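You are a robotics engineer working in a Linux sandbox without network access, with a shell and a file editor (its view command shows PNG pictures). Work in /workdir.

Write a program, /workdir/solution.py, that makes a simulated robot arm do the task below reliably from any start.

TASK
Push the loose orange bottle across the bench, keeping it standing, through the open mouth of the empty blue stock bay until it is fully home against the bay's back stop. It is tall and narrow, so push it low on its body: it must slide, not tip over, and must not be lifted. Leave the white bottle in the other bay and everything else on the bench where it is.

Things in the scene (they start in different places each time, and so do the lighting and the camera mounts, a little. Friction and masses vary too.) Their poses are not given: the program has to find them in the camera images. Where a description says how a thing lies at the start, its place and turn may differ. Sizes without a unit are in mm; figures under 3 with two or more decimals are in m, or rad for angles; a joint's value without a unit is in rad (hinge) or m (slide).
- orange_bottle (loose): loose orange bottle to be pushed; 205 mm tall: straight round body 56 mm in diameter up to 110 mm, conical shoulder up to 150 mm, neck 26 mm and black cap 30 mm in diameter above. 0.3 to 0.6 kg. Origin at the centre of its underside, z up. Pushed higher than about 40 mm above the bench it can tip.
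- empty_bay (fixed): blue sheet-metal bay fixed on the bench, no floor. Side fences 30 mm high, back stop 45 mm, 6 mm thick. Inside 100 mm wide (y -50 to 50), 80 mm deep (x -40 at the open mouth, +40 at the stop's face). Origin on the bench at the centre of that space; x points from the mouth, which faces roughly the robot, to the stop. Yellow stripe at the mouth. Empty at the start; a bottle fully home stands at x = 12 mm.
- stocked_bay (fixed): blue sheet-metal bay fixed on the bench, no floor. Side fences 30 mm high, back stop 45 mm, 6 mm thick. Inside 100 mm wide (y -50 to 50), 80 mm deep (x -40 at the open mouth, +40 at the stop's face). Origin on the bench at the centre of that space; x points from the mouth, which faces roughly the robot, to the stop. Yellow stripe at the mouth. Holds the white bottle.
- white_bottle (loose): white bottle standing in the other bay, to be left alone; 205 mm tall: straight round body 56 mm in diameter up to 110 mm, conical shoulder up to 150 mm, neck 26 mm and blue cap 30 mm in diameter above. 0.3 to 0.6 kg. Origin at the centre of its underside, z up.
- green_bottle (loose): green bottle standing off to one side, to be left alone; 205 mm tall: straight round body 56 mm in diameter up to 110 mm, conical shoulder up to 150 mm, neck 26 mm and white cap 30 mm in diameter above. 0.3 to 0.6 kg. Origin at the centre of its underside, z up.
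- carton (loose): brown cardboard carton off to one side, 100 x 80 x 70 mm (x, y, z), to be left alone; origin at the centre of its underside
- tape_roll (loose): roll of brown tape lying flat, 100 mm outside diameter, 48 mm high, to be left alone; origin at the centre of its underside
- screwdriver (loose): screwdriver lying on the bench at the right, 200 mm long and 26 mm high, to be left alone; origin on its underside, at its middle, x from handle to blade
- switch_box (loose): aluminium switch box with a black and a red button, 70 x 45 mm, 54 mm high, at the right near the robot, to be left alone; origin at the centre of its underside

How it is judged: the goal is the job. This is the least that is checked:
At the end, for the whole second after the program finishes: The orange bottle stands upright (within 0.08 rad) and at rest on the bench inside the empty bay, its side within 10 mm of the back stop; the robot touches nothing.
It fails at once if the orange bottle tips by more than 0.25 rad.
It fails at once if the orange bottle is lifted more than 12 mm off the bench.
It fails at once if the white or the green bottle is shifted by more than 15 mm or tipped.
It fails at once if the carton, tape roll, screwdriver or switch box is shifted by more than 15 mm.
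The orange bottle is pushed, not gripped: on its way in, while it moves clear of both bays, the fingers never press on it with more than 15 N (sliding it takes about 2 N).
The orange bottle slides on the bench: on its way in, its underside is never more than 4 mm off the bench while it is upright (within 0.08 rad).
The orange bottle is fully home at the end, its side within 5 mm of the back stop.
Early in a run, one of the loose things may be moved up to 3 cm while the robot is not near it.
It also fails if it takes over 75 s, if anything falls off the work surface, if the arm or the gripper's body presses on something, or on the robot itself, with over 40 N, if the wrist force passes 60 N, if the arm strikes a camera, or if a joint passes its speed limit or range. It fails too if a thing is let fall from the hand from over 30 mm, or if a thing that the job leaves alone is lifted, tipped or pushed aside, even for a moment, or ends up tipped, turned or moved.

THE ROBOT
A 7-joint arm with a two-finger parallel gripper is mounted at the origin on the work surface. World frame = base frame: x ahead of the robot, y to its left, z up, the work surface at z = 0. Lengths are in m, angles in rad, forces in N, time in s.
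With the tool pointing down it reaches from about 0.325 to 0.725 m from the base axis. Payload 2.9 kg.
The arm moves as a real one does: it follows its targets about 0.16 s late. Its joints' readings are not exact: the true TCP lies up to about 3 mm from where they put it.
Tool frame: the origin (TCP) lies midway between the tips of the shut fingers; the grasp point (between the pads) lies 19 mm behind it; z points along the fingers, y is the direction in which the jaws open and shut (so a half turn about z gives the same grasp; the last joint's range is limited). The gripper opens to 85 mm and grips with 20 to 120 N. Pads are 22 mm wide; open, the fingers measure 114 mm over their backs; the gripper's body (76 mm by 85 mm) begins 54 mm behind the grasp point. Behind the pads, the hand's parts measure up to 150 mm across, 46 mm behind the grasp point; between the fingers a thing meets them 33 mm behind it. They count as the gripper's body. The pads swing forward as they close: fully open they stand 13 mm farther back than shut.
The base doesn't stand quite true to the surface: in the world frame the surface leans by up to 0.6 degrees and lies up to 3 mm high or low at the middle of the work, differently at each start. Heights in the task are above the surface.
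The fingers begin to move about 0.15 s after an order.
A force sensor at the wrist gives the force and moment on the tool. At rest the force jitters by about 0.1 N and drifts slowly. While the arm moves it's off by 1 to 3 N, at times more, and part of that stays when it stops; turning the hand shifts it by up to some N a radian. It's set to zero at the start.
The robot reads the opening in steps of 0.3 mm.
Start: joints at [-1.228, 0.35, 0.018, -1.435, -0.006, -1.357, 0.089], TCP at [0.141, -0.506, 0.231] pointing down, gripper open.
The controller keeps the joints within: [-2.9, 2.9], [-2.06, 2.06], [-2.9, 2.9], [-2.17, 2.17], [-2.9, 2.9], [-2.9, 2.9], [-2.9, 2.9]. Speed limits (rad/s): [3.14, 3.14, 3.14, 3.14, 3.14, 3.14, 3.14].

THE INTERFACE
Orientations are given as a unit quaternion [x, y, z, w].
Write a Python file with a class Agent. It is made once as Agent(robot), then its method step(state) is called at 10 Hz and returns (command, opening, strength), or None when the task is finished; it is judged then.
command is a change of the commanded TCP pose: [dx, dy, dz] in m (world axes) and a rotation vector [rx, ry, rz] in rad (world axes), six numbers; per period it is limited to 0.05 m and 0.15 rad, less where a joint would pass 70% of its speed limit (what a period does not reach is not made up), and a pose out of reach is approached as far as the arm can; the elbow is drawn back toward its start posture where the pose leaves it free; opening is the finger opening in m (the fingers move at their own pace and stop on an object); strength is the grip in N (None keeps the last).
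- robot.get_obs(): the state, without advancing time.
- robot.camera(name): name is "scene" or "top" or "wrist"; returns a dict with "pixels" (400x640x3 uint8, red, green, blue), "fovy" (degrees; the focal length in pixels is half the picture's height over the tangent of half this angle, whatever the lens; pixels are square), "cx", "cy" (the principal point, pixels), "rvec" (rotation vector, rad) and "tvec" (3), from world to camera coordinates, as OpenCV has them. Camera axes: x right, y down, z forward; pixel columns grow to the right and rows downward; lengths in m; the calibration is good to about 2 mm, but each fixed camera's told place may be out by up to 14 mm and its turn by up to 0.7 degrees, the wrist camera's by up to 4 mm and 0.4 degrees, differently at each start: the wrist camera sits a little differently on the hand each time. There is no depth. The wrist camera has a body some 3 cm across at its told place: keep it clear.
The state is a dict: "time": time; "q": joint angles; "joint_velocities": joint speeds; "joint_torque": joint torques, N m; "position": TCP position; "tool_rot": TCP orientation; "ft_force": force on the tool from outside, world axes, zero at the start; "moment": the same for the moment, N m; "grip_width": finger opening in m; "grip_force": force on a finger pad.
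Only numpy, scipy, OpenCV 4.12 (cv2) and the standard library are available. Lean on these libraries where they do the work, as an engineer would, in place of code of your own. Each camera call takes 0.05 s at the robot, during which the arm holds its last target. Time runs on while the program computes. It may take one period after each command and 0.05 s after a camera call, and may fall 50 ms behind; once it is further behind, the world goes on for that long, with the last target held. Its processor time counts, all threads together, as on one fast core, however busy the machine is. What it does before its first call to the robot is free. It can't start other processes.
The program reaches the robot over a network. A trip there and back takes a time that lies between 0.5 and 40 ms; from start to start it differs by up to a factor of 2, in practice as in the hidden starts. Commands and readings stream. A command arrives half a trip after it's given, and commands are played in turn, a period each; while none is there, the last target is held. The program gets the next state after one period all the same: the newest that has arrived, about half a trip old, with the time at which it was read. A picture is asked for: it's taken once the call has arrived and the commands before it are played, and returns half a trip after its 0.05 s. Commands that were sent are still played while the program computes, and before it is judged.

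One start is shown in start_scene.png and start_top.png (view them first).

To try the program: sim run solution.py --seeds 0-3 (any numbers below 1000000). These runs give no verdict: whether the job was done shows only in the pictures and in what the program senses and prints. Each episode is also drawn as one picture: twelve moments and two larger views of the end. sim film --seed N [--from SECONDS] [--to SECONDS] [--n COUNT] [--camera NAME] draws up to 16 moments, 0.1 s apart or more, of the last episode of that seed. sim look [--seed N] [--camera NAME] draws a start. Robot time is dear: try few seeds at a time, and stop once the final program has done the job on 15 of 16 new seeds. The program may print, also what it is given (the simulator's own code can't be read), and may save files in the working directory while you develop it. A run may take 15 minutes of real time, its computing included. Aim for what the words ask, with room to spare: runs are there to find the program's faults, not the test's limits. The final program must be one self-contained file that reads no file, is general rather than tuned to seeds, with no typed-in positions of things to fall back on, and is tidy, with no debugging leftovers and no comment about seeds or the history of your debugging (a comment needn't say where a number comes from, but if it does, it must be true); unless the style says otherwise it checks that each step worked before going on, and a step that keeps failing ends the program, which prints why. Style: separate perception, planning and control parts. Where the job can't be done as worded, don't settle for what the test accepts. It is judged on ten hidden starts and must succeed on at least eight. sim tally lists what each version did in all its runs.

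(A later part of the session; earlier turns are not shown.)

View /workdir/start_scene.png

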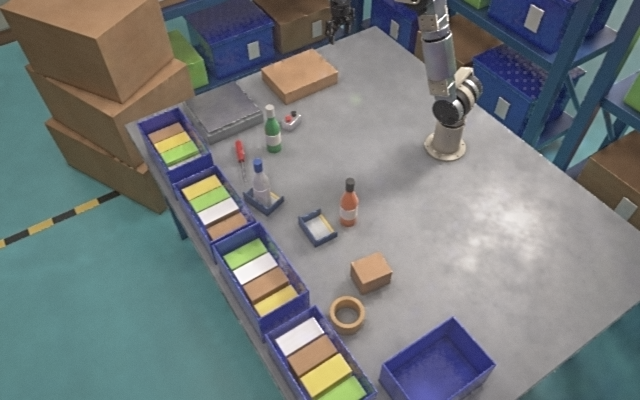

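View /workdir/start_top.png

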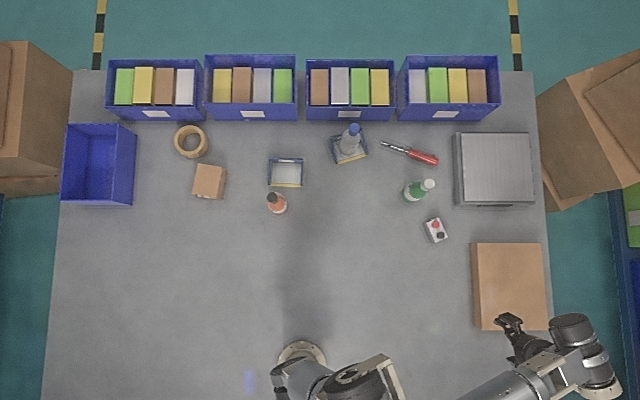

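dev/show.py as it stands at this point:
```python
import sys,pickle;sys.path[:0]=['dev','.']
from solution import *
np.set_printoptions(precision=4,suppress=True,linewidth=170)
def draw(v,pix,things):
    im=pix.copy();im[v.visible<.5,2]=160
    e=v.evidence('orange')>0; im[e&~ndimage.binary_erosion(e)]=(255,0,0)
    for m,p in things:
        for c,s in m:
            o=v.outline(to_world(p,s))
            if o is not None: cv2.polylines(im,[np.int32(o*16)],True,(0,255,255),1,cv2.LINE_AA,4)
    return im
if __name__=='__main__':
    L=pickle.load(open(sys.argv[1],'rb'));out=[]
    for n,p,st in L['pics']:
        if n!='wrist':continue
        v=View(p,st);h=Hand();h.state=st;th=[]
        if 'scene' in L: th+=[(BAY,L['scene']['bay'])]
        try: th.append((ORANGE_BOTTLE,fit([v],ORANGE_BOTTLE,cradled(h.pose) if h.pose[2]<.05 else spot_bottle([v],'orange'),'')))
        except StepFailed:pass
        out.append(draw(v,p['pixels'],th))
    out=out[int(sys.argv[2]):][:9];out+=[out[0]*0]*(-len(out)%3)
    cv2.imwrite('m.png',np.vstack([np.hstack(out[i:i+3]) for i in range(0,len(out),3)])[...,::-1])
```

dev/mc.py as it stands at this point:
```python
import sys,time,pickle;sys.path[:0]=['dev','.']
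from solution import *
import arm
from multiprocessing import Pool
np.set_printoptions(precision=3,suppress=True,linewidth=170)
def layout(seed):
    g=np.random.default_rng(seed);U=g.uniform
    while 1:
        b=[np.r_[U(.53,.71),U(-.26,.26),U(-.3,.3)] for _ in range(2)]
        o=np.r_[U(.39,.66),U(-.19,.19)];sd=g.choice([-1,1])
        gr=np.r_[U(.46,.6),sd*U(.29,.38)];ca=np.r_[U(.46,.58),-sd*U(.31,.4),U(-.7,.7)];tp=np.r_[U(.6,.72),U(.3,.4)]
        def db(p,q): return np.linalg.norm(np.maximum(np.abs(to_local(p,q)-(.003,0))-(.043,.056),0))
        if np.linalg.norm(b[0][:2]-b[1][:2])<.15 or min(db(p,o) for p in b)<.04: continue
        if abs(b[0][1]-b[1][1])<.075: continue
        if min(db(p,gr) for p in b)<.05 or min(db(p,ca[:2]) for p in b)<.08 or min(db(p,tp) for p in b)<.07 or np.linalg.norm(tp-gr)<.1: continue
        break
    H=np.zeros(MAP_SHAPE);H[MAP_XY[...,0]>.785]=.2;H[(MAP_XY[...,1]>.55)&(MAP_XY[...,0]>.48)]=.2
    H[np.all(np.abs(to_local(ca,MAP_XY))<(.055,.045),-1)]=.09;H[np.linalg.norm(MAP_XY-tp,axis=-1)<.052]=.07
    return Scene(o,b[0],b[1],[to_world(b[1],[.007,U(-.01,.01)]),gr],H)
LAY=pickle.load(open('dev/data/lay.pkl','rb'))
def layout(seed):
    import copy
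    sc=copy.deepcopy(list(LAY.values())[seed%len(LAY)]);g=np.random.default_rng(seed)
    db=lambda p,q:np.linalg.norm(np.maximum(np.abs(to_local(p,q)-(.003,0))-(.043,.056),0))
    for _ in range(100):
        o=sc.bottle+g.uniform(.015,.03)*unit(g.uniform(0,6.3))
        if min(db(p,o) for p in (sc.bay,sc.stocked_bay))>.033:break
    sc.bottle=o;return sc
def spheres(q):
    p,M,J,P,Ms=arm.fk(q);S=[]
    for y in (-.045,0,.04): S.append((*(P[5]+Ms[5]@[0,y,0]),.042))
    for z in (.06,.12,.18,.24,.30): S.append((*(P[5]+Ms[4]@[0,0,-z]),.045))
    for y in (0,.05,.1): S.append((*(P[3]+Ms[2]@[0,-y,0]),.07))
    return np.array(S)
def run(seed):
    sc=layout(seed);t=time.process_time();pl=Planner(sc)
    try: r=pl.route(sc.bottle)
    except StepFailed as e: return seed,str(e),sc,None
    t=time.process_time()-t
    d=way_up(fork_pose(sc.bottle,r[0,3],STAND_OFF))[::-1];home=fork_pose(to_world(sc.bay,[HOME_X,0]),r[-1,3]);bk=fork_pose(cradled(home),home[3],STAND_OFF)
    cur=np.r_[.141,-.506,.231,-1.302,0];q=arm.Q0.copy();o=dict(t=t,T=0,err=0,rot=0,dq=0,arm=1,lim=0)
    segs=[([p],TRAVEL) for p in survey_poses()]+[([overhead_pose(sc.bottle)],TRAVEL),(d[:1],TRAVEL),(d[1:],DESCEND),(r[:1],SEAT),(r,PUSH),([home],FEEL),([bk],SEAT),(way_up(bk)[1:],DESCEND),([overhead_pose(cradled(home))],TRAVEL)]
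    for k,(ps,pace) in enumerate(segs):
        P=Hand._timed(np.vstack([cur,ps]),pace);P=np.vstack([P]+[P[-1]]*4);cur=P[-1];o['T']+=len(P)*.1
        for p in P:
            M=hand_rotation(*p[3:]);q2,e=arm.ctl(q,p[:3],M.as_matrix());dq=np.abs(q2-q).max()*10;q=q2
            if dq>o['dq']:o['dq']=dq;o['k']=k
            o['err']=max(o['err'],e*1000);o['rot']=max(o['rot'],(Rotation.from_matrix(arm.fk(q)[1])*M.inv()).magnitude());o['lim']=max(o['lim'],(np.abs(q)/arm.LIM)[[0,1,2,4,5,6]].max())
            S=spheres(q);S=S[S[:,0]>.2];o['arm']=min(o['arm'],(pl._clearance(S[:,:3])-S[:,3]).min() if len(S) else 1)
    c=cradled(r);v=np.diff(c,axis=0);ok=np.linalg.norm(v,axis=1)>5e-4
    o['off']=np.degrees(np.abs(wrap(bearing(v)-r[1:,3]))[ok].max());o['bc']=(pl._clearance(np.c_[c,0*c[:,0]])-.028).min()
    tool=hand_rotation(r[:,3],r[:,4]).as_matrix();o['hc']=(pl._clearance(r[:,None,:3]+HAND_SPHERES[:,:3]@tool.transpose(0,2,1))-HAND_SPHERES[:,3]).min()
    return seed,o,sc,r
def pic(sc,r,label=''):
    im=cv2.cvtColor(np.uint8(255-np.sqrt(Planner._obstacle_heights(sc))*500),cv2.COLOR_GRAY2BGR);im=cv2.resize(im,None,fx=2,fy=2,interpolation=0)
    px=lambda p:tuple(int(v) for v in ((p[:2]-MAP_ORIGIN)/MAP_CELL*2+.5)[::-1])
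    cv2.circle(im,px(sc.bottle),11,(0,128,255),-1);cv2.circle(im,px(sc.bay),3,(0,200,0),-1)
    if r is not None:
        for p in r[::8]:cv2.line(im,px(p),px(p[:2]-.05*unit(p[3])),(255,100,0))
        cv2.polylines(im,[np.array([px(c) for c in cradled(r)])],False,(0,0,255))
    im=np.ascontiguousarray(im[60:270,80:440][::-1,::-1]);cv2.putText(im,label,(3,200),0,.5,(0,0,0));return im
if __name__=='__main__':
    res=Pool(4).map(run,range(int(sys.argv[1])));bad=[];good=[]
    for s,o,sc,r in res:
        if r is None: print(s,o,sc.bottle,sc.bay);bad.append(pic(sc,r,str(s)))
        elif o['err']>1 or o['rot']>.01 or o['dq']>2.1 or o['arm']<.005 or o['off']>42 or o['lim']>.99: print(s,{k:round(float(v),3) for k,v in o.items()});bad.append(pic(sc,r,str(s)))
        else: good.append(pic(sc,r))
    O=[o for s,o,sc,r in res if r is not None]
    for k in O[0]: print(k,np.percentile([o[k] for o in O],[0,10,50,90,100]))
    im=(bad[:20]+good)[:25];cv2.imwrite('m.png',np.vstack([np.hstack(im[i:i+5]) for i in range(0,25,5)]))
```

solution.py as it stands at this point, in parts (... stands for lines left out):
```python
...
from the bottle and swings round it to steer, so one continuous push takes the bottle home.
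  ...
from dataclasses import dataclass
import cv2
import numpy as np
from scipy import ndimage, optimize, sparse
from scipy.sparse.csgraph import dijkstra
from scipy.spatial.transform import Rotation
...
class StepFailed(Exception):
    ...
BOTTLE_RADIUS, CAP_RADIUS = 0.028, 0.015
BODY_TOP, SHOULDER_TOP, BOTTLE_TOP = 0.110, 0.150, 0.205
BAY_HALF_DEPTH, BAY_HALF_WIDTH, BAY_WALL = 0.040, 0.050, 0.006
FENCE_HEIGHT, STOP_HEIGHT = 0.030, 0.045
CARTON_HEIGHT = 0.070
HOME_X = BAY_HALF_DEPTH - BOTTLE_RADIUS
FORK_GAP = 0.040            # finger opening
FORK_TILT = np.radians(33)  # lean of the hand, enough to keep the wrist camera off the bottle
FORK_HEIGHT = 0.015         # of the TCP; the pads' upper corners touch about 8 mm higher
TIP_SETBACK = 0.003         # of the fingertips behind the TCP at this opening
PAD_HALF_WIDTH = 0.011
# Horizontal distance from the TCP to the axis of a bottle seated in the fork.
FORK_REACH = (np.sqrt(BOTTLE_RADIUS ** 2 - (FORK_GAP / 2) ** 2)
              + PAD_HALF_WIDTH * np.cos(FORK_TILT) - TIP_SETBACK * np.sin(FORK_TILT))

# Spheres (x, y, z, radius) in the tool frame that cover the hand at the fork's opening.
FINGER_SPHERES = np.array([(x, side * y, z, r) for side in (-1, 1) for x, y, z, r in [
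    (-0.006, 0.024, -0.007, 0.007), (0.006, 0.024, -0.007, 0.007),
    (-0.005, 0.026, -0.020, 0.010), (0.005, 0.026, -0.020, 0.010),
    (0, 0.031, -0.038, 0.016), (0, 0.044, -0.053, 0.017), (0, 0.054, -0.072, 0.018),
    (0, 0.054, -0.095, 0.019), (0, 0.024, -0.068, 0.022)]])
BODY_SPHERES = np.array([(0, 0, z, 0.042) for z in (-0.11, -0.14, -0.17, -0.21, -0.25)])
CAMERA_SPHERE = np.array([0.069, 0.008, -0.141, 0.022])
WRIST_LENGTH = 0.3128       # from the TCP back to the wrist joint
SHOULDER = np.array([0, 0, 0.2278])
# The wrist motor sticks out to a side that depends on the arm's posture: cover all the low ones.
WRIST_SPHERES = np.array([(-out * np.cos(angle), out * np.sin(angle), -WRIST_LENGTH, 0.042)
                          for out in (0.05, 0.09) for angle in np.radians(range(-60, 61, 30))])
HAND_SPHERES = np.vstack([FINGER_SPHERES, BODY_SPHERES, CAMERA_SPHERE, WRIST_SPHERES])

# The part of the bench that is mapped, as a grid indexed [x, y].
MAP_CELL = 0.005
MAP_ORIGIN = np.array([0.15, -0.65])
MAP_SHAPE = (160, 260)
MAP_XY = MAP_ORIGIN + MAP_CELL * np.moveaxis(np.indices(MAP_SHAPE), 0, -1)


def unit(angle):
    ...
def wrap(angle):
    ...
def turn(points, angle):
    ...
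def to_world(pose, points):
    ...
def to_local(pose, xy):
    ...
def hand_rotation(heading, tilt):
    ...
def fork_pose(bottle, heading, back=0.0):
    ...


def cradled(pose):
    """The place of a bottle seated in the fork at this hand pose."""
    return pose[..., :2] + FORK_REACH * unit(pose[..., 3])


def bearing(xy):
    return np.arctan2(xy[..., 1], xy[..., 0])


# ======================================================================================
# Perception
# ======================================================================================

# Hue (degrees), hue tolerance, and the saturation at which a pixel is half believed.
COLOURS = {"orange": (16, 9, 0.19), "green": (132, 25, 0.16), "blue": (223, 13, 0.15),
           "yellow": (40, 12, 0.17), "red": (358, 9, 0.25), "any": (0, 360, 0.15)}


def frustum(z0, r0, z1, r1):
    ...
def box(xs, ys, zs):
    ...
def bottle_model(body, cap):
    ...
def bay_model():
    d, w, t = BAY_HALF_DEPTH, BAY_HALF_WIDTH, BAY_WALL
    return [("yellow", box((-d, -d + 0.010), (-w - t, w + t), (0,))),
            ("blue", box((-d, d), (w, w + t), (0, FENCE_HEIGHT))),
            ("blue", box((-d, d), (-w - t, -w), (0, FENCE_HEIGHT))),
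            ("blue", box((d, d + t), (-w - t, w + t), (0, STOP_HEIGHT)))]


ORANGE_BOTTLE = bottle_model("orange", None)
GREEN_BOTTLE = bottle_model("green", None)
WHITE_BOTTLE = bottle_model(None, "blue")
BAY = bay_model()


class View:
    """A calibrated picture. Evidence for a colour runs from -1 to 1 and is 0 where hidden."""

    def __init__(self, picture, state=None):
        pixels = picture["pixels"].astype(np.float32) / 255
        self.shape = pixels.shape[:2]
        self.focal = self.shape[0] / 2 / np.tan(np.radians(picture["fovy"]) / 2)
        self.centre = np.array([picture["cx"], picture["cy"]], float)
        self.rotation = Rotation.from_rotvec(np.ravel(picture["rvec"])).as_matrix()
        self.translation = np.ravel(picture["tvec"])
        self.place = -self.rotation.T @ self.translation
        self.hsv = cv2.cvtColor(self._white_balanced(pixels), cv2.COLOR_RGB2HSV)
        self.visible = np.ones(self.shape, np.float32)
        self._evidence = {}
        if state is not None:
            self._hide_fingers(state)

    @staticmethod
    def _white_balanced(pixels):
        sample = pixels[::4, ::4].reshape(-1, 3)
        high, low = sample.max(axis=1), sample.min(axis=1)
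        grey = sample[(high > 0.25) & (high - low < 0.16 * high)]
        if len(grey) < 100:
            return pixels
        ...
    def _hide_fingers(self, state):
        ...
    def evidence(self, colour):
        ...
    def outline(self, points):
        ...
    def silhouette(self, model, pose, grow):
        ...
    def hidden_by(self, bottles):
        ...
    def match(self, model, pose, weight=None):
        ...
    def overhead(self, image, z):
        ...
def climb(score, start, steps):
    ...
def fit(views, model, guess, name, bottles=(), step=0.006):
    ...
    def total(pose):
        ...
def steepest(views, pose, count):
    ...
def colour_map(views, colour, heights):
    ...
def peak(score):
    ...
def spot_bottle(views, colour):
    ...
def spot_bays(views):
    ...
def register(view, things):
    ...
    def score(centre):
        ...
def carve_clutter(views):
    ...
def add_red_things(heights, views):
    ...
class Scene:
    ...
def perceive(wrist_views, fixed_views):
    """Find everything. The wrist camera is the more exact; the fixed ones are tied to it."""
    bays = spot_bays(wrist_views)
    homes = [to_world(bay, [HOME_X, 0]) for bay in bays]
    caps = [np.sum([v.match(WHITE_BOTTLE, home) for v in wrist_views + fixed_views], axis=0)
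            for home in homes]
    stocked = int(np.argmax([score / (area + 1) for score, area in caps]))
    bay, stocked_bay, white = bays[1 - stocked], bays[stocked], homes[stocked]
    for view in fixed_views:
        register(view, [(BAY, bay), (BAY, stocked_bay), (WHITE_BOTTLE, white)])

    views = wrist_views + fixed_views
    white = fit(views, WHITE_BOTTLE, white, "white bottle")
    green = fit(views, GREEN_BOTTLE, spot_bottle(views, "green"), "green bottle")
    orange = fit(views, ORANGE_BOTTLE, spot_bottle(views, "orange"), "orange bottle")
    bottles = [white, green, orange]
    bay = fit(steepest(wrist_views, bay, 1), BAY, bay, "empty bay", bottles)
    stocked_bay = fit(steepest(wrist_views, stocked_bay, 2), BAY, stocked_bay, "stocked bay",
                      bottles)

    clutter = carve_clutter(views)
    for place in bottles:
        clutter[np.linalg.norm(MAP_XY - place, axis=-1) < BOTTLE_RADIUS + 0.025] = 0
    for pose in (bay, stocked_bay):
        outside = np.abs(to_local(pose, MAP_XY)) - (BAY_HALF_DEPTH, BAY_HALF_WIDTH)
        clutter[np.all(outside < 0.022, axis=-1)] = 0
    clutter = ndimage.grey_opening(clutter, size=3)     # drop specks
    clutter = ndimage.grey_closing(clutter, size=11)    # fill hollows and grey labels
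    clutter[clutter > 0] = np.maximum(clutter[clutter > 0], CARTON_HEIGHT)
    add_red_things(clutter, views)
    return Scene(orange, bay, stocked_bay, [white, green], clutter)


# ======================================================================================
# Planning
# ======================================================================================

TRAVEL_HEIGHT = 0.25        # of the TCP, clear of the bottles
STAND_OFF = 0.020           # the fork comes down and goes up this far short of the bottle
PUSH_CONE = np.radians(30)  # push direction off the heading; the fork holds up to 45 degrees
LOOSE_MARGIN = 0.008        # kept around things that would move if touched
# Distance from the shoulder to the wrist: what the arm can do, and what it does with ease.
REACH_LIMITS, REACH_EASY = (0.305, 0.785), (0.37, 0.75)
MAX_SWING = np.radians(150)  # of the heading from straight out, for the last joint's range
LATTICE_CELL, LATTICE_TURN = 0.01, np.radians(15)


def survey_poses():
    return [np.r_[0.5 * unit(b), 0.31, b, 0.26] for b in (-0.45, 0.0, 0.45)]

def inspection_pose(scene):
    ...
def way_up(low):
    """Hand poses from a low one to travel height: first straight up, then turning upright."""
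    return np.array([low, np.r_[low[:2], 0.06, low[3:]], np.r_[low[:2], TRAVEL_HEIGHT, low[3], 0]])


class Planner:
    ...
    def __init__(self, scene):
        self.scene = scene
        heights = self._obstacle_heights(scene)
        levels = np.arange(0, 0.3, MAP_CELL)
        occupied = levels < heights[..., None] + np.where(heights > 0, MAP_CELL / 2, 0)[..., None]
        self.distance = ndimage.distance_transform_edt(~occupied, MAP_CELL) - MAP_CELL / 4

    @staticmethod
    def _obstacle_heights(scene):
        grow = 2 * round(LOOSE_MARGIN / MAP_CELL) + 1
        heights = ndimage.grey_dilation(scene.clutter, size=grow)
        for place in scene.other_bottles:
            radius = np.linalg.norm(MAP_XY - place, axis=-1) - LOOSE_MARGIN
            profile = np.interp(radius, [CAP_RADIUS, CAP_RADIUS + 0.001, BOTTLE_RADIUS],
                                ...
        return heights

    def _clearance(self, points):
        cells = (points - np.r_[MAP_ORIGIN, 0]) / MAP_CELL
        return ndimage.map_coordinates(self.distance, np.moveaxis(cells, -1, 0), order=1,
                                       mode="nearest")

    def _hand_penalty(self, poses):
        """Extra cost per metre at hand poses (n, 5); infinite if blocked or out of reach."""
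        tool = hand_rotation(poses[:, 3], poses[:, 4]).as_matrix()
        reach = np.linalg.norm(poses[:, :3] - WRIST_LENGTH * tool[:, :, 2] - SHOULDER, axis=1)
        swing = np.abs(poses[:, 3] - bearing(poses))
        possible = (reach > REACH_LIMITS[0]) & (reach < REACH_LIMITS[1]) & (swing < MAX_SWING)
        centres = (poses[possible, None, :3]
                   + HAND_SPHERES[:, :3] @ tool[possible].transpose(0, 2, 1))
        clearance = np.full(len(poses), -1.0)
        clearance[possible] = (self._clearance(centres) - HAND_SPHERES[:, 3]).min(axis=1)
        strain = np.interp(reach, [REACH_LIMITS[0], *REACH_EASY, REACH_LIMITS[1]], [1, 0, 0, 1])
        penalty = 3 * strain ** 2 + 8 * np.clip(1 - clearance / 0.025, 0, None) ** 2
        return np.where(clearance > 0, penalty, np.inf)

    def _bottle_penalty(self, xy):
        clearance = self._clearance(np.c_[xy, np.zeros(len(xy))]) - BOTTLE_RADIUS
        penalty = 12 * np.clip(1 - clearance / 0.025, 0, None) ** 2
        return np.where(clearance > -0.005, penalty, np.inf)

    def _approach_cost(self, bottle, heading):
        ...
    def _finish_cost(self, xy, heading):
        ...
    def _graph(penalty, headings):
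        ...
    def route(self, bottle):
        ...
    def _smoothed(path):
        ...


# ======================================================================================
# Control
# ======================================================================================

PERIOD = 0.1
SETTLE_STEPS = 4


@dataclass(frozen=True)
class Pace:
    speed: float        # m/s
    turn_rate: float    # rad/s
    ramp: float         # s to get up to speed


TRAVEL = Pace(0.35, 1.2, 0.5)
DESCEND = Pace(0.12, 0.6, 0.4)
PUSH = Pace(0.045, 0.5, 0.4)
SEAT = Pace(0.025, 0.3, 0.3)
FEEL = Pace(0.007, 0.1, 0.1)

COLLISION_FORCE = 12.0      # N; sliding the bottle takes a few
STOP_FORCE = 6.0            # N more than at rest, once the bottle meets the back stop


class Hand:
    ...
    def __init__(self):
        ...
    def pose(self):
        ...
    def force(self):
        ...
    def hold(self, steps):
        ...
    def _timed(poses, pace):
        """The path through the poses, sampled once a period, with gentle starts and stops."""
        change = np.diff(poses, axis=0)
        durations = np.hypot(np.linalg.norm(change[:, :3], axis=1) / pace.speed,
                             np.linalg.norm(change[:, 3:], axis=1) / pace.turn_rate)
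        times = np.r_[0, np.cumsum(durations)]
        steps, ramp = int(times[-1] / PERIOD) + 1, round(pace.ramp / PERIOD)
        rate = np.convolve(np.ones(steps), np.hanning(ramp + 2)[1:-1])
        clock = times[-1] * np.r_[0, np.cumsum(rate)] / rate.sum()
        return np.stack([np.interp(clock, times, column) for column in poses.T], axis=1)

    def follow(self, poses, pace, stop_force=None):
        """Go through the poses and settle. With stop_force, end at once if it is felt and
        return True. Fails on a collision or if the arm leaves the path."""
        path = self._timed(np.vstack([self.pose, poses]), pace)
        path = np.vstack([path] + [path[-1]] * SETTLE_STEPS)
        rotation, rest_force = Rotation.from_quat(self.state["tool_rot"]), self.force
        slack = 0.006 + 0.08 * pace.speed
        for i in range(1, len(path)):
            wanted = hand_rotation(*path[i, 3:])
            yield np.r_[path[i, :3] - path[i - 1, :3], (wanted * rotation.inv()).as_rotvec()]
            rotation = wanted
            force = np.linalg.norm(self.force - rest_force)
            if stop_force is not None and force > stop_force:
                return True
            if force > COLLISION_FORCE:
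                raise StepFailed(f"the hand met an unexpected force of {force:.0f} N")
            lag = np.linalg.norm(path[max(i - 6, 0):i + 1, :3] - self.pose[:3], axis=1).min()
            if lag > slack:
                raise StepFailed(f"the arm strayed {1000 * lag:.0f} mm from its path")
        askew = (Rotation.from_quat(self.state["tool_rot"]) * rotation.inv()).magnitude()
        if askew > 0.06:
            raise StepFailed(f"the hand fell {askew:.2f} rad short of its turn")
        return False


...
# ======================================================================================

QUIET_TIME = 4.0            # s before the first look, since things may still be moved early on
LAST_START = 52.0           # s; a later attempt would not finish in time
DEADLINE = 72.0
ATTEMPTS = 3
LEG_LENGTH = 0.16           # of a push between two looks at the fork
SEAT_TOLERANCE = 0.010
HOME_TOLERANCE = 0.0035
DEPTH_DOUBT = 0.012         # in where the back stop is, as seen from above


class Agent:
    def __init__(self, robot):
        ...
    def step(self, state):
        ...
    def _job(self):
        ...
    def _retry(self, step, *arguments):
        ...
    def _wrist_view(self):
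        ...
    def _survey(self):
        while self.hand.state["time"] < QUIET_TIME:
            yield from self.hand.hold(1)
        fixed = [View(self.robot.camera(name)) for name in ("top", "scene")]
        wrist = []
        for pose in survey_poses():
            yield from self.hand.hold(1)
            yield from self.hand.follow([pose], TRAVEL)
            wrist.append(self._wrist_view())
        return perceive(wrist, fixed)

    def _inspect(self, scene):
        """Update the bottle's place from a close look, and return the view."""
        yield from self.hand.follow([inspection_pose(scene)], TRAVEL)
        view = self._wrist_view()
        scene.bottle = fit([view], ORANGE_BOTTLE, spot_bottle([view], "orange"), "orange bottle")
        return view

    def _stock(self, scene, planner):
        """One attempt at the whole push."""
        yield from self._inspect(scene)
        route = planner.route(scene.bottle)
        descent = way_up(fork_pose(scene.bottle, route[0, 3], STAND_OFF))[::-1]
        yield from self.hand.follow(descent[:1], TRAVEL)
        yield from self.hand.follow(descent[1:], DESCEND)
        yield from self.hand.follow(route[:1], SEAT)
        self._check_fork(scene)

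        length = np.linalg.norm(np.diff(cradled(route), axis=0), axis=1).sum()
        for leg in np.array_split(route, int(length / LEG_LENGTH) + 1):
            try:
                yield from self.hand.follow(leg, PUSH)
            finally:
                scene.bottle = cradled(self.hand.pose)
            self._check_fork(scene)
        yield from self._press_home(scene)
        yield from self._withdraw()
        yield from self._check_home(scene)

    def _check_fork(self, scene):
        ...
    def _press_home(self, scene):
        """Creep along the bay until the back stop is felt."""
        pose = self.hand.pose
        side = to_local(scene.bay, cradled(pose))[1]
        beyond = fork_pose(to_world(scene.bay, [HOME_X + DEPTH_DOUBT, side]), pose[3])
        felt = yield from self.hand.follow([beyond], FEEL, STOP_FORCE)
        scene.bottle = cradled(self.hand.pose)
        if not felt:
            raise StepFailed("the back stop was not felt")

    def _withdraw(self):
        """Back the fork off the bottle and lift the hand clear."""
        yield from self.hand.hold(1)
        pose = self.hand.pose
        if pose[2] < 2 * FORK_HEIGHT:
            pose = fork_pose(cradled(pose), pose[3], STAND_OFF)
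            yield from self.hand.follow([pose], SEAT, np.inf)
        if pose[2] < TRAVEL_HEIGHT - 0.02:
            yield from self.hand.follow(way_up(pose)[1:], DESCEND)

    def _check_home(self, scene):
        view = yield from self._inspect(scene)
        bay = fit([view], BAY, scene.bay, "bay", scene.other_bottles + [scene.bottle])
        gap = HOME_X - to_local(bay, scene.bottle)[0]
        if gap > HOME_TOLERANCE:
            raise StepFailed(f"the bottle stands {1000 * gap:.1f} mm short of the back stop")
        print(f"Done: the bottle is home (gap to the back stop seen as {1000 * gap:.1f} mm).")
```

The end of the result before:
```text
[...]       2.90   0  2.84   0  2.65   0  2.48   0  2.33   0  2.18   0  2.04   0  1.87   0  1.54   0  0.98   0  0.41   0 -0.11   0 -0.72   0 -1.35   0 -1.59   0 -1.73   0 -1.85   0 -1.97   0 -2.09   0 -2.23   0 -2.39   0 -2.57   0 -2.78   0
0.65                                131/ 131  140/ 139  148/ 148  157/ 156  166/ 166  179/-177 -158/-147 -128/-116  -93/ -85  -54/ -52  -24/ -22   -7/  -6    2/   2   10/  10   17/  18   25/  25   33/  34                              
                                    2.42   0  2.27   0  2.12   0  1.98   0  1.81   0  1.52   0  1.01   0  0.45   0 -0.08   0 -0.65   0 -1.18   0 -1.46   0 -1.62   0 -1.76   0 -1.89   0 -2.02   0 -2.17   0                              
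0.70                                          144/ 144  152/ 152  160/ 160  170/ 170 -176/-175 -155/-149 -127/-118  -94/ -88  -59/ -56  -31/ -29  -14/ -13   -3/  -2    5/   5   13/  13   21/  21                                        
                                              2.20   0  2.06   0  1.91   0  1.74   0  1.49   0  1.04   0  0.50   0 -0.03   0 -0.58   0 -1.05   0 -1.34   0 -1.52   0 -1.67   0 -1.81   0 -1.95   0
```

```bash
cd /workdir; python3 - <<'E'
s=open('solution.py').read()
def rep(a,b):
    global s
    assert a in s,a
    s=s.replace(a,b)
def cut(a,b,new):
    global s
    i=s.index(a);j=s.index(b,i);s=s[:i]+new+s[j:]
cut("BODY_SPHERES =","# The part of the bench",'''BODY_SPHERES = np.array([(0, 0, -0.11, 0.042), (0, 0, -0.14, 0.042), (0, 0, -0.17, 0.040),
                         (0, 0, -0.21, 0.034), (0, 0, -0.24, 0.034), (0, 0, -0.27, 0.034),
                         (0, 0, -0.31, 0.040)])
CAMERA_SPHERE = np.array([0.069, 0.008, -0.141, 0.022])
HAND_SPHERES = np.vstack([FINGER_SPHERES, BODY_SPHERES, CAMERA_SPHERE])

SHOULDER = np.array([0, 0, 0.2278])
WRIST_LENGTH = 0.3128       # from the TCP back to the wrist joint
# The wrist motor sticks out from the tool axis. Its direction in the tool's xy plane follows
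# from the swing, the hand's heading as measured from straight out (pairs, in degrees).
MOTOR_DIRECTION = np.radians([(-150, 105), (-60, 160), (-45, 178), (-30, 210), (0, 275),
                              (30, 348), (60, 370), (150, 420)])
MOTOR_OFFSETS, MOTOR_RADIUS = np.array([0.05, 0.095]), 0.045

''')
rep('''def bearing(xy):
    return np.arctan2(xy[..., 1], xy[..., 0])
''','''def bearing(xy):
    return np.arctan2(xy[..., 1], xy[..., 0])


def wrist_reach(poses):
    """Distance from the shoulder to the wrist at hand poses (n, 5)."""
    axis = hand_rotation(poses[:, 3], poses[:, 4]).apply([0, 0, 1])
    return np.linalg.norm(poses[:, :3] - WRIST_LENGTH * axis - SHOULDER, axis=1)
''')
cut("    def _hand_penalty","    def _bottle_penalty",'''    def _hand_clearance(self, poses):
        tool = hand_rotation(poses[:, 3], poses[:, 4]).as_matrix().transpose(0, 2, 1)
        side = unit(np.interp(poses[:, 3] - bearing(poses), *MOTOR_DIRECTION.T))
        motor = np.insert(MOTOR_OFFSETS[:, None] * side[:, None], 2, -WRIST_LENGTH, axis=2)
        gaps = [self._clearance(poses[:, None, :3] + centres @ tool) - radii for centres, radii in
                ((HAND_SPHERES[:, :3], HAND_SPHERES[:, 3]), (motor, MOTOR_RADIUS))]
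        return np.hstack(gaps).min(axis=1)

    def _hand_penalty(self, poses):
        """Extra cost per metre at hand poses (n, 5); infinite if blocked or out of reach."""
        reach, swing = wrist_reach(poses), np.abs(poses[:, 3] - bearing(poses))
        possible = (reach > REACH_LIMITS[0]) & (reach < REACH_LIMITS[1]) & (swing < MAX_SWING)
        clearance = np.where(possible, self._hand_clearance(poses), -1)
        strain = np.interp(reach, [REACH_LIMITS[0], *REACH_EASY, REACH_LIMITS[1]], [1, 0, 0, 1])
        penalty = 3 * strain ** 2 + 8 * np.clip(1 - clearance / 0.025, 0, None) ** 2
        return np.where(clearance > 0, penalty, np.inf)

''')
rep("(0.305, 0.785), (0.37, 0.75)","(0.305, 0.797), (0.37, 0.76)")
rep("np.radians(150)","np.radians(155)")
rep("LOOSE_MARGIN = 0.008 ","LOOSE_MARGIN = 0.006 ")
rep('''    clutter[clutter > 0] = np.maximum(clutter[clutter > 0], CARTON_HEIGHT)
''','''    labels, _ = ndimage.label(clutter)
    small = np.bincount(labels.ravel()) * MAP_CELL ** 2 < 0.03
    clutter[small[labels]] = CARTON_HEIGHT              # the taller of carton and tape roll
''')
rep('''        times = np.r_[0, np.cumsum(durations)]
''','''        # With the elbow at its limit, small moves of the hand take large ones of the joints.
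        durations *= np.interp(wrist_reach(poses[1:]), [0.35, 0.40], [FOLDED_SLOWDOWN, 1])
        times = np.r_[0, np.cumsum(durations)]
''')
rep("SETTLE_STEPS = 4\n","SETTLE_STEPS = 4\nFOLDED_SLOWDOWN = 1.7\n")
rep("PUSH = Pace(0.045, 0.5, 0.4)","PUSH = Pace(0.05, 0.6, 0.4)")
open('solution.py','w').write(s)
s=open('dev/mc.py').read()
rep("overhead_pose(sc.bottle)","inspection_pose(sc)");rep("overhead_pose(cradled(home))","inspection_pose(Scene(cradled(home),0,0,sc.other_bottles,0))")
rep("    sc.bottle=o;","    c=sc.clutter;c[MAP_XY[...,0]<.75]=np.minimum(ndimage.grey_erosion(c,size=3),.07)[MAP_XY[...,0]<.75]\n    sc.bottle=o;")
cut("    tool=hand_rotation(r","    return seed,o","    o['hc']=pl._hand_clearance(r).min()\n")
rep("o['off']>42","o['off']>50")
rep("o['arm']=min(o['arm'],(pl._clearance(S[:,:3])-S[:,3]).min() if len(S) else 1)","c=pl._clearance(S[:,:3])-S[:,3]\n            if len(S) and c.min()<o['arm']:o['arm']=c.min();o['ai']=c.argmin()")
open('dev/mc.py','w').write(s)
E
export OMP_NUM_THREADS=1 OPENBLAS_NUM_THREADS=1; python3 dev/mc.py 192
```

View /workdir/m.png

```text
1 there is no free way to push the bottle into the bay [ 0.624 -0.048] [ 0.664  0.192 -0.238]
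26 there is no free way to push the bottle into the bay [0.496 0.201] [0.658 0.261 0.092]
29 {'t': 1.059, 'T': 31.1, 'err': 0.009, 'rot': 0.0, 'dq': 2.622, 'arm': 0.169, 'lim': 0.764, 'k': 7.0, 'ai': 2.0, 'off': 15.194, 'bc': 0.014, 'hc': 0.013}
41 {'t': 0.982, 'T': 29.6, 'err': 0.008, 'rot': 0.0, 'dq': 2.614, 'arm': 0.107, 'lim': 0.738, 'k': 7.0, 'ai': 2.0, 'off': 17.009, 'bc': 0.016, 'hc': 0.012}
51 there is no free way to push the bottle into the bay [ 0.599 -0.028] [ 0.608 -0.208  0.086]
57 there is no free way to push the bottle into the bay [ 0.55  -0.027] [ 0.643 -0.239  0.312]
61 {'t': 0.865, 'T': 37.3, 'err': 0.012, 'rot': 0.0, 'dq': 2.63, 'arm': 0.097, 'lim': 0.896, 'k': 7.0, 'ai': 0.0, 'off': 40.431, 'bc': 0.015, 'hc': 0.008}
65 there is no free way to push the bottle into the bay [ 0.587 -0.044] [ 0.664  0.192 -0.238]
71 {'t': 1.419, 'T': 33.8, 'err': 0.013, 'rot': 0.0, 'dq': 2.155, 'arm': 0.129, 'lim': 0.892, 'k': 7.0, 'ai': 2.0, 'off': 23.265, 'bc': 0.016, 'hc': 0.007}
75 {'t': 1.121, 'T': 42.3, 'err': 0.01, 'rot': 0.0, 'dq': 1.281, 'arm': -0.008, 'lim': 0.771, 'k': 7.0, 'ai': 2.0, 'off': 48.631, 'bc': 0.013, 'hc': 0.013}
76 there is no free way to push the bottle into the bay [0.66  0.124] [ 0.622 -0.253 -0.076]
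115 there is no free way to push the bottle into the bay [ 0.59  -0.071] [ 0.608 -0.208  0.086]
121 there is no free way to push the bottle into the bay [ 0.568 -0.008] [ 0.643 -0.239  0.312]
125 {'t': 0.823, 'T': 36.0, 'err': 0.011, 'rot': 0.0, 'dq': 2.729, 'arm': 0.133, 'lim': 0.863, 'k': 7.0, 'ai': 2.0, 'off': 28.35, 'bc': 0.015, 'hc': 0.009}
129 there is no free way to push the bottle into the bay [ 0.605 -0.021] [ 0.664  0.192 -0.238]
135 {'t': 1.778, 'T': 36.6, 'err': 0.013, 'rot': 0.0, 'dq': 2.059, 'arm': 0.118, 'lim': 1.0, 'k': 7.0, 'ai': 0.0, 'off': 23.283, 'bc': 0.015, 'hc': 0.011}
154 there is no free way to push the bottle into the bay [0.481 0.158] [0.658 0.261 0.092]
157 {'t': 0.875, 'T': 31.6, 'err': 0.008, 'rot': 0.0, 'dq': 2.382, 'arm': 0.109, 'lim': 0.766, 'k': 7.0, 'ai': 0.0, 'off': 15.834, 'bc': 0.017, 'hc': 0.009}
169 {'t': 1.366, 'T': 30.0, 'err': 0.008, 'rot': 0.0, 'dq': 2.658, 'arm': 0.107, 'lim': 0.742, 'k': 7.0, 'ai': 2.0, 'off': 17.009, 'bc': 0.017, 'hc': 0.012}
179 there is no free way to push the bottle into the bay [ 0.637 -0.066] [ 0.608 -0.208  0.086]
185 there is no free way to push the bottle into the bay [ 0.557 -0.036] [ 0.643 -0.239  0.312]
189 {'t': 0.909, 'T': 38.1, 'err': 0.01, 'rot': 0.0, 'dq': 2.708, 'arm': 0.103, 'lim': 0.905, 'k': 7.0, 'ai': 0.0, 'off': 27.466, 'bc': 0.014, 'hc': 0.012}
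t [0.683 0.803 1.09  1.889 3.103]
T [26.2  27.9  31.1  36.31 51.  ]
err [0.007 0.008 0.009 0.012 0.014]
rot [0. 0. 0. 0. 0.]
dq [0.751 0.861 1.279 1.571 2.729]
arm [-0.008  0.039  0.076  0.129  0.173]
lim [0.515 0.564 0.74  0.873 1.   ]
k [ 4.  4.  4.  7. 11.]
ai [0. 0. 2. 2. 4.]
off [ 5.224 13.116 17.947 33.072 48.631]
bc [-0.001  0.013  0.016  0.018  0.021]
hc [0.    0.008 0.011 0.013 0.016]
```

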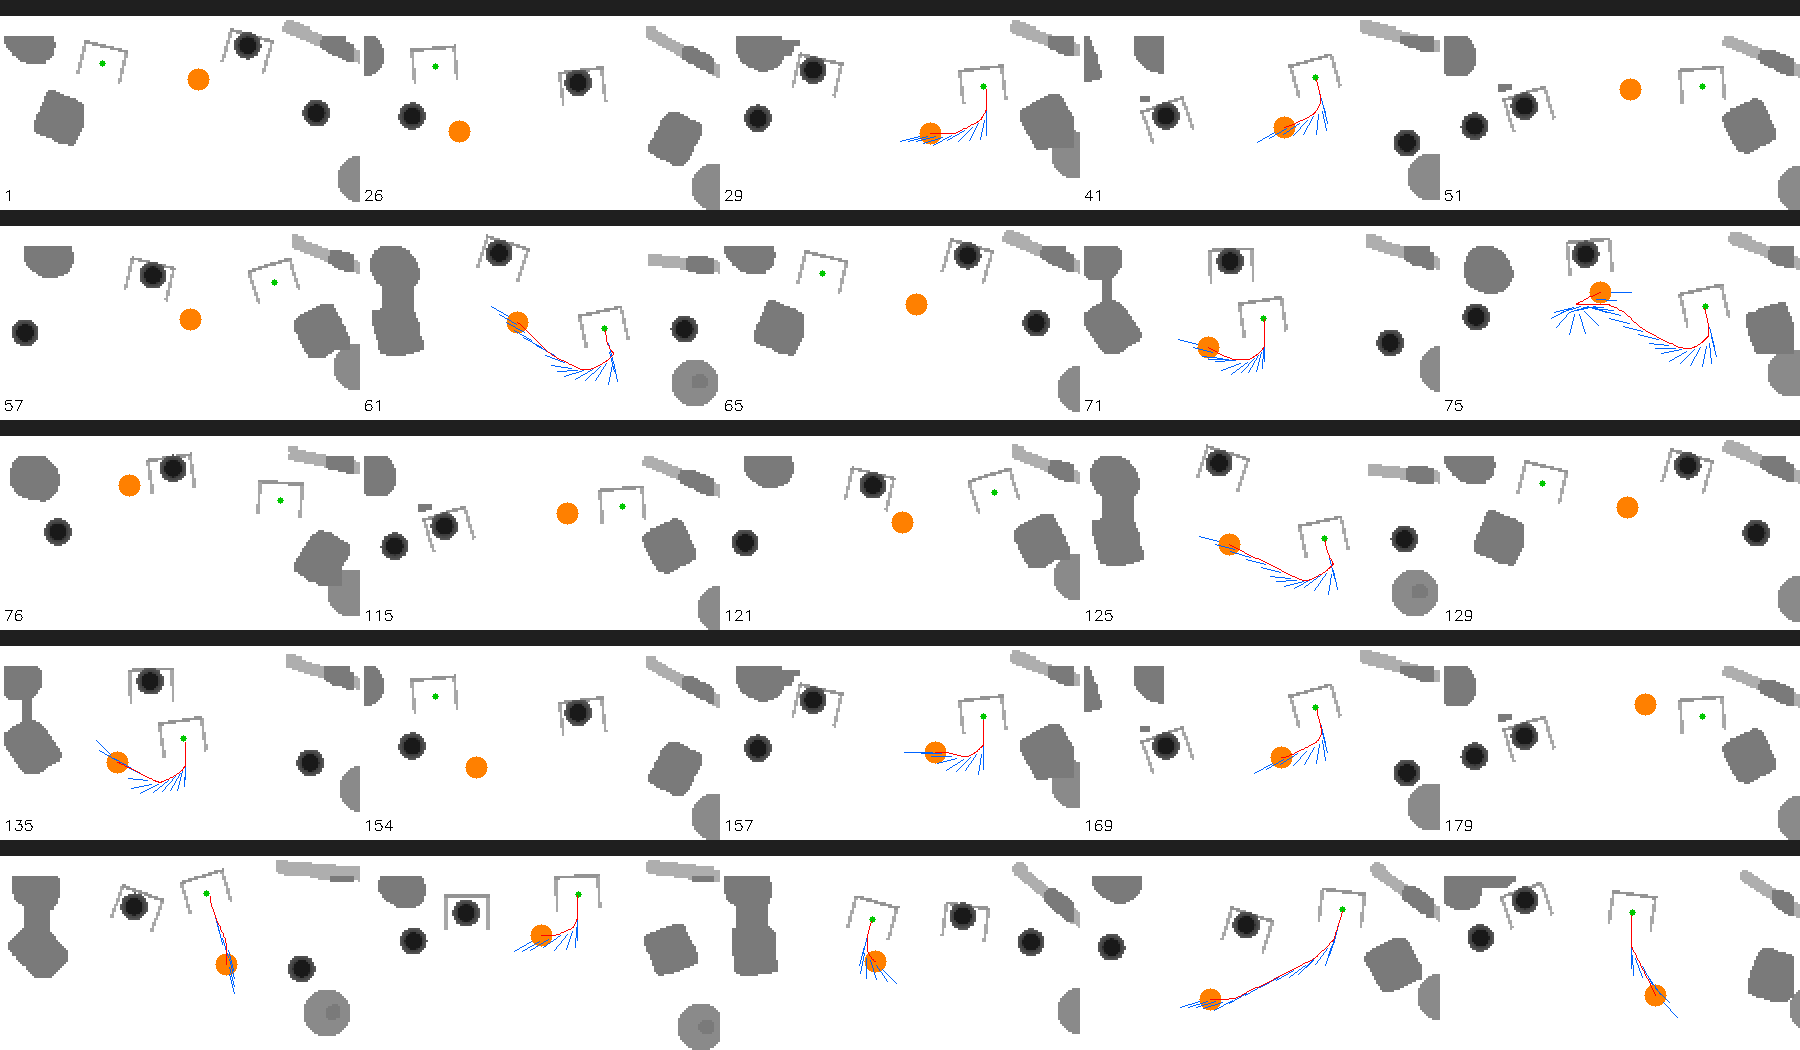

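```bash
cd /workdir; cat > dev/dbg.py <<'E'
from mc import *
for s in (1,51,57,26):
    sc=layout(s);pl=Planner(sc);print(s,list(LAY)[s%len(LAY)],sc.bay,sc.other_bottles)
    for x in (.012,-.01,-.04,-.07,-.1):
        xy=to_world(sc.bay,[x,0]);H=np.radians(np.arange(-60,61,15));P=fork_pose(xy,H)
        tool=hand_rotation(P[:,3],P[:,4]).as_matrix().transpose(0,2,1);g=pl._clearance(P[:,None,:3]+HAND_SPHERES[:,:3]@tool)-HAND_SPHERES[:,3]
        print('  ',x,(pl._hand_clearance(P)*1000).round(),g.argmin(1),pl._bottle_penalty(xy[None]))
E
python3 dev/dbg.py
```

```text
1 2 [ 0.664  0.192 -0.238] [array([ 0.709, -0.172]), array([ 0.54 , -0.343])]
   0.012 [-10.  -4.   1.   8.   2.  -3.  -9. -10.  -7.] [ 2  2  4  4 13 11 11 11 11] [12.146]
   -0.01 [-10.  -4.  -3.   2.  -1.  -3.  -6. -10.  -6.] [ 2  2 18 18  6 11 11 11 11] [0.567]
   -0.04 [-15. -12. -14. -16. -14. -12.   3.  -7.  -8.] [17 17  8  8  5  6 12 11 11] [0.479]
   -0.07 [-21. -21. -21. -21. -18. -15.  -0.  18.   6.] [17  8  8  8  5  5  6 13 13] [0.779]
   -0.1 [-21. -21. -21. -21. -19. -17.  -1.  16.  27.] [8 8 8 8 8 5 5 5 1] [15.855]
51 66 [ 0.608 -0.208  0.086] [array([0.557, 0.236]), array([0.507, 0.361])]
   0.012 [-9. -7. -7. -0. -2.  1. -2. -7. -8.] [ 2  2  2  2 15 15 18 11 11] [11.002]
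   -0.01 [ -7. -10.  -6.  -2. -14. -13.  -7.  -9. -10.] [ 2  2  2 15 15 15 17 11 11] [0.495]
   -0.04 [ -9.  -2.   8.   5. -13. -18. -21. -21. -16.] [ 2  2  3 15 15 14 17 17 17] [0.56]
   -0.07 [ 12.  24.  33.  15.  -6. -18. -19. -21. -21.] [ 4  3 10 15 15 14 17 17 17] [1.168]
   -0.1 [ 38.  51.  42.  28.   7. -12. -18. -21. -21.] [ 5 10 10 14 15 15 14 17 17] [1.718]
57 73 [ 0.643 -0.239  0.312] [array([0.659, 0.065]), array([0.515, 0.385])]
   0.012 [ -8. -10.  -9.  -4.   1.   7.   2.  -4.  -7.] [ 4  2  2  2  4  4 13 11 11] [11.998]
   -0.01 [-5. -8. -8. -6. -6.  0. -4. -4. -8.] [ 2  2  2  2 15 15 18 18 11] [0.742]
   -0.04 [ -5.  -9.  -0. -12. -18. -18. -19. -12. -19.] [ 2  2  2 15 14 17 17  8  8] [0.409]
   -0.07 [  3.  13.   6. -11. -18. -21. -21. -21. -21.] [ 4  4 14 15 14 17 17 17  8] [2.136]
   -0.1 [ 24.  15.   6.  -8. -18. -21. -21. -21. -21.] [10 10 10 14 14 17 17 17  8] [inf]
26 34 [0.658 0.261 0.092] [array([ 0.616, -0.098]), array([0.532, 0.317])]
   0.012 [ -8.  -7. -31. -34.  -7.   1.  -3.  -7.  -9.] [ 2  2 21 21 19  7 11 11 11] [11.541]
   -0.01 [-18. -24. -41. -35. -16. -15.   0.  -7. -11.] [16 19 20 19  7  7 11 11 11] [0.382]
   -0.04 [-29. -43. -43. -38. -20. -20.  -5.   5.  -5.] [18 18 18 18  7  7  6 12 11] [0.366]
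   -0.07 [-43. -43. -43. -27. -20. -15.   3.  21.  21.] [18 18 18 18  7  6  5  5 12] [0.069]
   -0.1 [-43. -40. -23. -19. -13.   4.  17.  26.  35.] [18 18  8  6  5  5  1  1  1] [5.028]
```

```bash
cd /workdir; cat > dev/ed.py <<'E'
class Ed:
    def __init__(s,f): s.f=f;s.s=open(f).read()
    def rep(s,a,b):
        assert a in s.s,a
        s.s=s.s.replace(a,b)
    def cut(s,a,b,new):
        i=s.s.index(a);j=s.s.index(b,i) if b else len(s.s);s.s=s.s[:i]+new+s.s[j:]
    def save(s): open(s.f,'w').write(s.s)
E
python3 - <<'E'
import sys;sys.path.insert(0,'dev')
from ed import Ed
e=Ed('solution.py')
e.cut("    (-0.006, 0.024","BODY_SPHERES",'''    (-0.006, 0.023, -0.007, 0.007), (0.006, 0.023, -0.007, 0.007),
    (-0.005, 0.025, -0.020, 0.009), (0.005, 0.025, -0.020, 0.009),
    (-0.005, 0.027, -0.035, 0.011), (0.005, 0.027, -0.035, 0.011),
    (0, 0.024, -0.055, 0.018), (0, 0.018, -0.080, 0.022),
    (0, 0.041, -0.050, 0.012), (0, 0.048, -0.064, 0.012), (0, 0.053, -0.078, 0.013),
    (0, 0.057, -0.094, 0.015)]])
''')
e.rep("grow=6","grow=10")
e.rep("MOTOR_OFFSETS, MOTOR_RADIUS = np.array([0.05, 0.095]), 0.045","""MOTOR_SPHERES = np.array([(0.05, 0.0), (0.095, -0.3), (0.095, 0.3)])  # offset, turn from that
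MOTOR_RADIUS = 0.042""")
e.cut("        side = unit(np.interp","        gaps =",'''        direction = np.interp(poses[:, 3] - bearing(poses), *MOTOR_DIRECTION.T)
        motor = MOTOR_SPHERES[:, :1] * unit(direction[:, None] + MOTOR_SPHERES[:, 1])
        motor = np.insert(motor, 2, -WRIST_LENGTH, axis=2)
''')
e.cut("FEEL = Pace","    @staticmethod\n    def _timed",'''FEEL = Pace(0.006, 0.1, 0.1)

COLLISION_FORCE = 14.0      # N; sliding the bottle takes a few
STOP_FORCE = 4.0            # N above the sliding force, once the bottle meets the back stop
# Friction makes the leaning fingers drag the bottle down or up. Outside this band of upward
# force on the hand (N), the hand gives way by EASE_GAIN (m per N and period) up to EASE_LIMIT.
EASE_BAND, EASE_GAIN, EASE_LIMIT = (-1.0, 2.0), 0.00008, 0.003


class Hand:
    """Moves the hand through poses (x, y, z, heading, tilt). Moves are generators of commands."""

    def __init__(self):
        self.state = None
        self.target = None          # the pose last commanded, without the easing
        self.eased = 0.0            # height by which the hand has given way
        self.force_zero = np.zeros(3)
        self.sliding_force = 0.0    # typical horizontal force during the last push

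    @property
    def pose(self):
        position = np.asarray(self.state["position"])
        heading, pitch, _ = Rotation.from_quat(self.state["tool_rot"]).as_euler("ZYX")
        return np.r_[position, bearing(position) + wrap(heading - bearing(position)), -pitch]

    @property
    def force(self):
        return self.state["ft_force"] - self.force_zero

    def zero_force(self):
        self.force_zero = np.array(self.state["ft_force"])

    def hold(self, steps):
        for _ in range(steps):
            yield np.zeros(6)

''')
e.cut("    def follow(","# =====",'''    def _turn_to(self, pose):
        return hand_rotation(*pose[3:]) * Rotation.from_quat(self.state["tool_rot"]).inv()

    def _make_up_lost_motion(self):
        """Commands are relative, and what the arm could not follow is lost: start afresh."""
        pose = self.pose
        if (self.target is None or np.linalg.norm(pose[:3] - self.target[:3]) > 0.006
                or self._turn_to(self.target).magnitude() > 0.03):
            self.target, self.eased = pose, 0.0
            yield np.r_[0, 0, 0, self._turn_to(pose).as_rotvec()]

    def _advance(self, pose):
        """The command that takes the target to the next pose."""
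        rise = 0.0
        if pose[2] < 2 * FORK_HEIGHT:
            excess = self.force[2] - np.clip(self.force[2], *EASE_BAND)
            rise = np.clip(self.eased + EASE_GAIN * excess, -EASE_LIMIT, EASE_LIMIT)
        shift = pose[:3] - self.target[:3] + (0, 0, rise - self.eased)
        swing = hand_rotation(*pose[3:]) * hand_rotation(*self.target[3:]).inv()
        self.target, self.eased = pose, rise
        return np.r_[shift, swing.as_rotvec()]

    def _path(self, poses, pace):
        path = self._timed(np.vstack([self.target, poses]), pace)
        return np.vstack([path] + [path[-1]] * SETTLE_STEPS)

    def move(self, poses, pace):
        """Go through the poses and settle. Fails on a collision or if the arm leaves the path."""
        yield from self._make_up_lost_motion()
        path, forces = self._path(poses, pace), []
        for i, pose in enumerate(path[1:], 1):
            yield self._advance(pose)
            forces.append(np.linalg.norm(self.force[:2]))
            if np.linalg.norm(self.force) > COLLISION_FORCE:
                raise StepFailed(f"the hand met a force of {np.linalg.norm(self.force):.0f} N")
            recent = path[max(i - 6, 0):i + 1, :3]
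            stray = np.linalg.norm(recent - self.state["position"], axis=1).min()
            if stray > 0.008 + 0.08 * pace.speed:
                raise StepFailed(f"the arm strayed {1000 * stray:.0f} mm from its path")
        self.sliding_force = np.median(forces)
        askew = self._turn_to(self.target).magnitude()
        if askew > 0.1:
            raise StepFailed(f"the hand fell {askew:.2f} rad short of its turn")

    def feel_toward(self, pose):
        """Push on slowly until something stops the bottle; tell whether it did."""
        for step in self._path([pose], FEEL)[1:]:
            yield self._advance(step)
            if np.linalg.norm(self.force[:2]) > self.sliding_force + STOP_FORCE:
                return True
        return False

    def back_off(self):
        """Draw the fork straight back, which releases whatever it presses on."""
        behind = fork_pose(cradled(self.target), self.target[3], STAND_OFF)
        for step in self._path([behind], SEAT)[1:]:
            yield self._advance(step)


''')
e.rep("self.hand.follow(","self.hand.move(")
e.rep("            yield from self.hand.hold(1)\n            yield from self.hand.move([pose]","            yield from self.hand.move([pose]")
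e.rep("        yield from self.hand.move(route[:1], SEAT)\n","        self.hand.zero_force()\n        yield from self.hand.move(route[:1], SEAT)\n")
e.cut("        pose = self.hand.pose\n        side","        scene.bottle = cradled",'''        pose = self.hand.target
        side = to_local(scene.bay, cradled(pose))[1]
        beyond = fork_pose(to_world(scene.bay, [HOME_X + DEPTH_DOUBT, side]), pose[3])
        felt = yield from self.hand.feel_toward(beyond)
''')
e.cut("        yield from self.hand.hold(1)\n        pose = self.hand.pose","    def _check_home",'''        if self.hand.pose[2] < 2 * FORK_HEIGHT:
            yield from self.hand.back_off()
        if self.hand.pose[2] < TRAVEL_HEIGHT - 0.02:
            yield from self.hand.move(way_up(self.hand.target)[1:], DESCEND)

''')
e.rep("np.r_[low[:2], 0.06, low[3:]]","np.r_[low[:2], np.maximum(low[2], 0.06), low[3:]]")
e.rep("SEAT_TOLERANCE = 0.010","SEAT_TOLERANCE = 0.012")
e.save()
E
python3 - <<'E'
import sys;sys.path[:0]=['dev','.']
from show import *
L=pickle.load(open('dev/data/r_2202474.pkl','rb'));n,p,st=L['pics'][3];v=View(p,st)
im=np.uint8(255*(p['pixels']/255)**.5);m=ndimage.binary_erosion(v.visible<.5,np.ones((21,21)),border_value=1);im[m&~ndimage.binary_erosion(m)]=(255,0,0)
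cv2.imwrite('m2.png',cv2.resize(im[200:],None,fx=2,fy=2)[...,::-1])
E
export OMP_NUM_THREADS=1 OPENBLAS_NUM_THREADS=1; python3 dev/mc.py 192 | grep -v "'dq': 2"
```

View /workdir/m2.png

```text
121 there is no free way to push the bottle into the bay [ 0.568 -0.008] [ 0.643 -0.239  0.312]
t [0.71  0.927 1.251 3.072 4.609]
T [26.6 28.3 31.7 36.6 51. ]
err [0.007 0.008 0.009 0.011 0.014]
rot [0. 0. 0. 0. 0.]
dq [0.676 0.882 1.278 1.722 2.843]
arm [0.011 0.039 0.074 0.129 0.173]
lim [0.515 0.565 0.738 0.872 0.986]
k [ 4.  4.  4.  7. 11.]
ai [0. 0. 2. 2. 4.]
off [ 5.224 13.233 18.169 30.916 48.702]
bc [-0.005  0.013  0.016  0.018  0.021]
hc [-0.     0.01   0.014  0.016  0.019]
```

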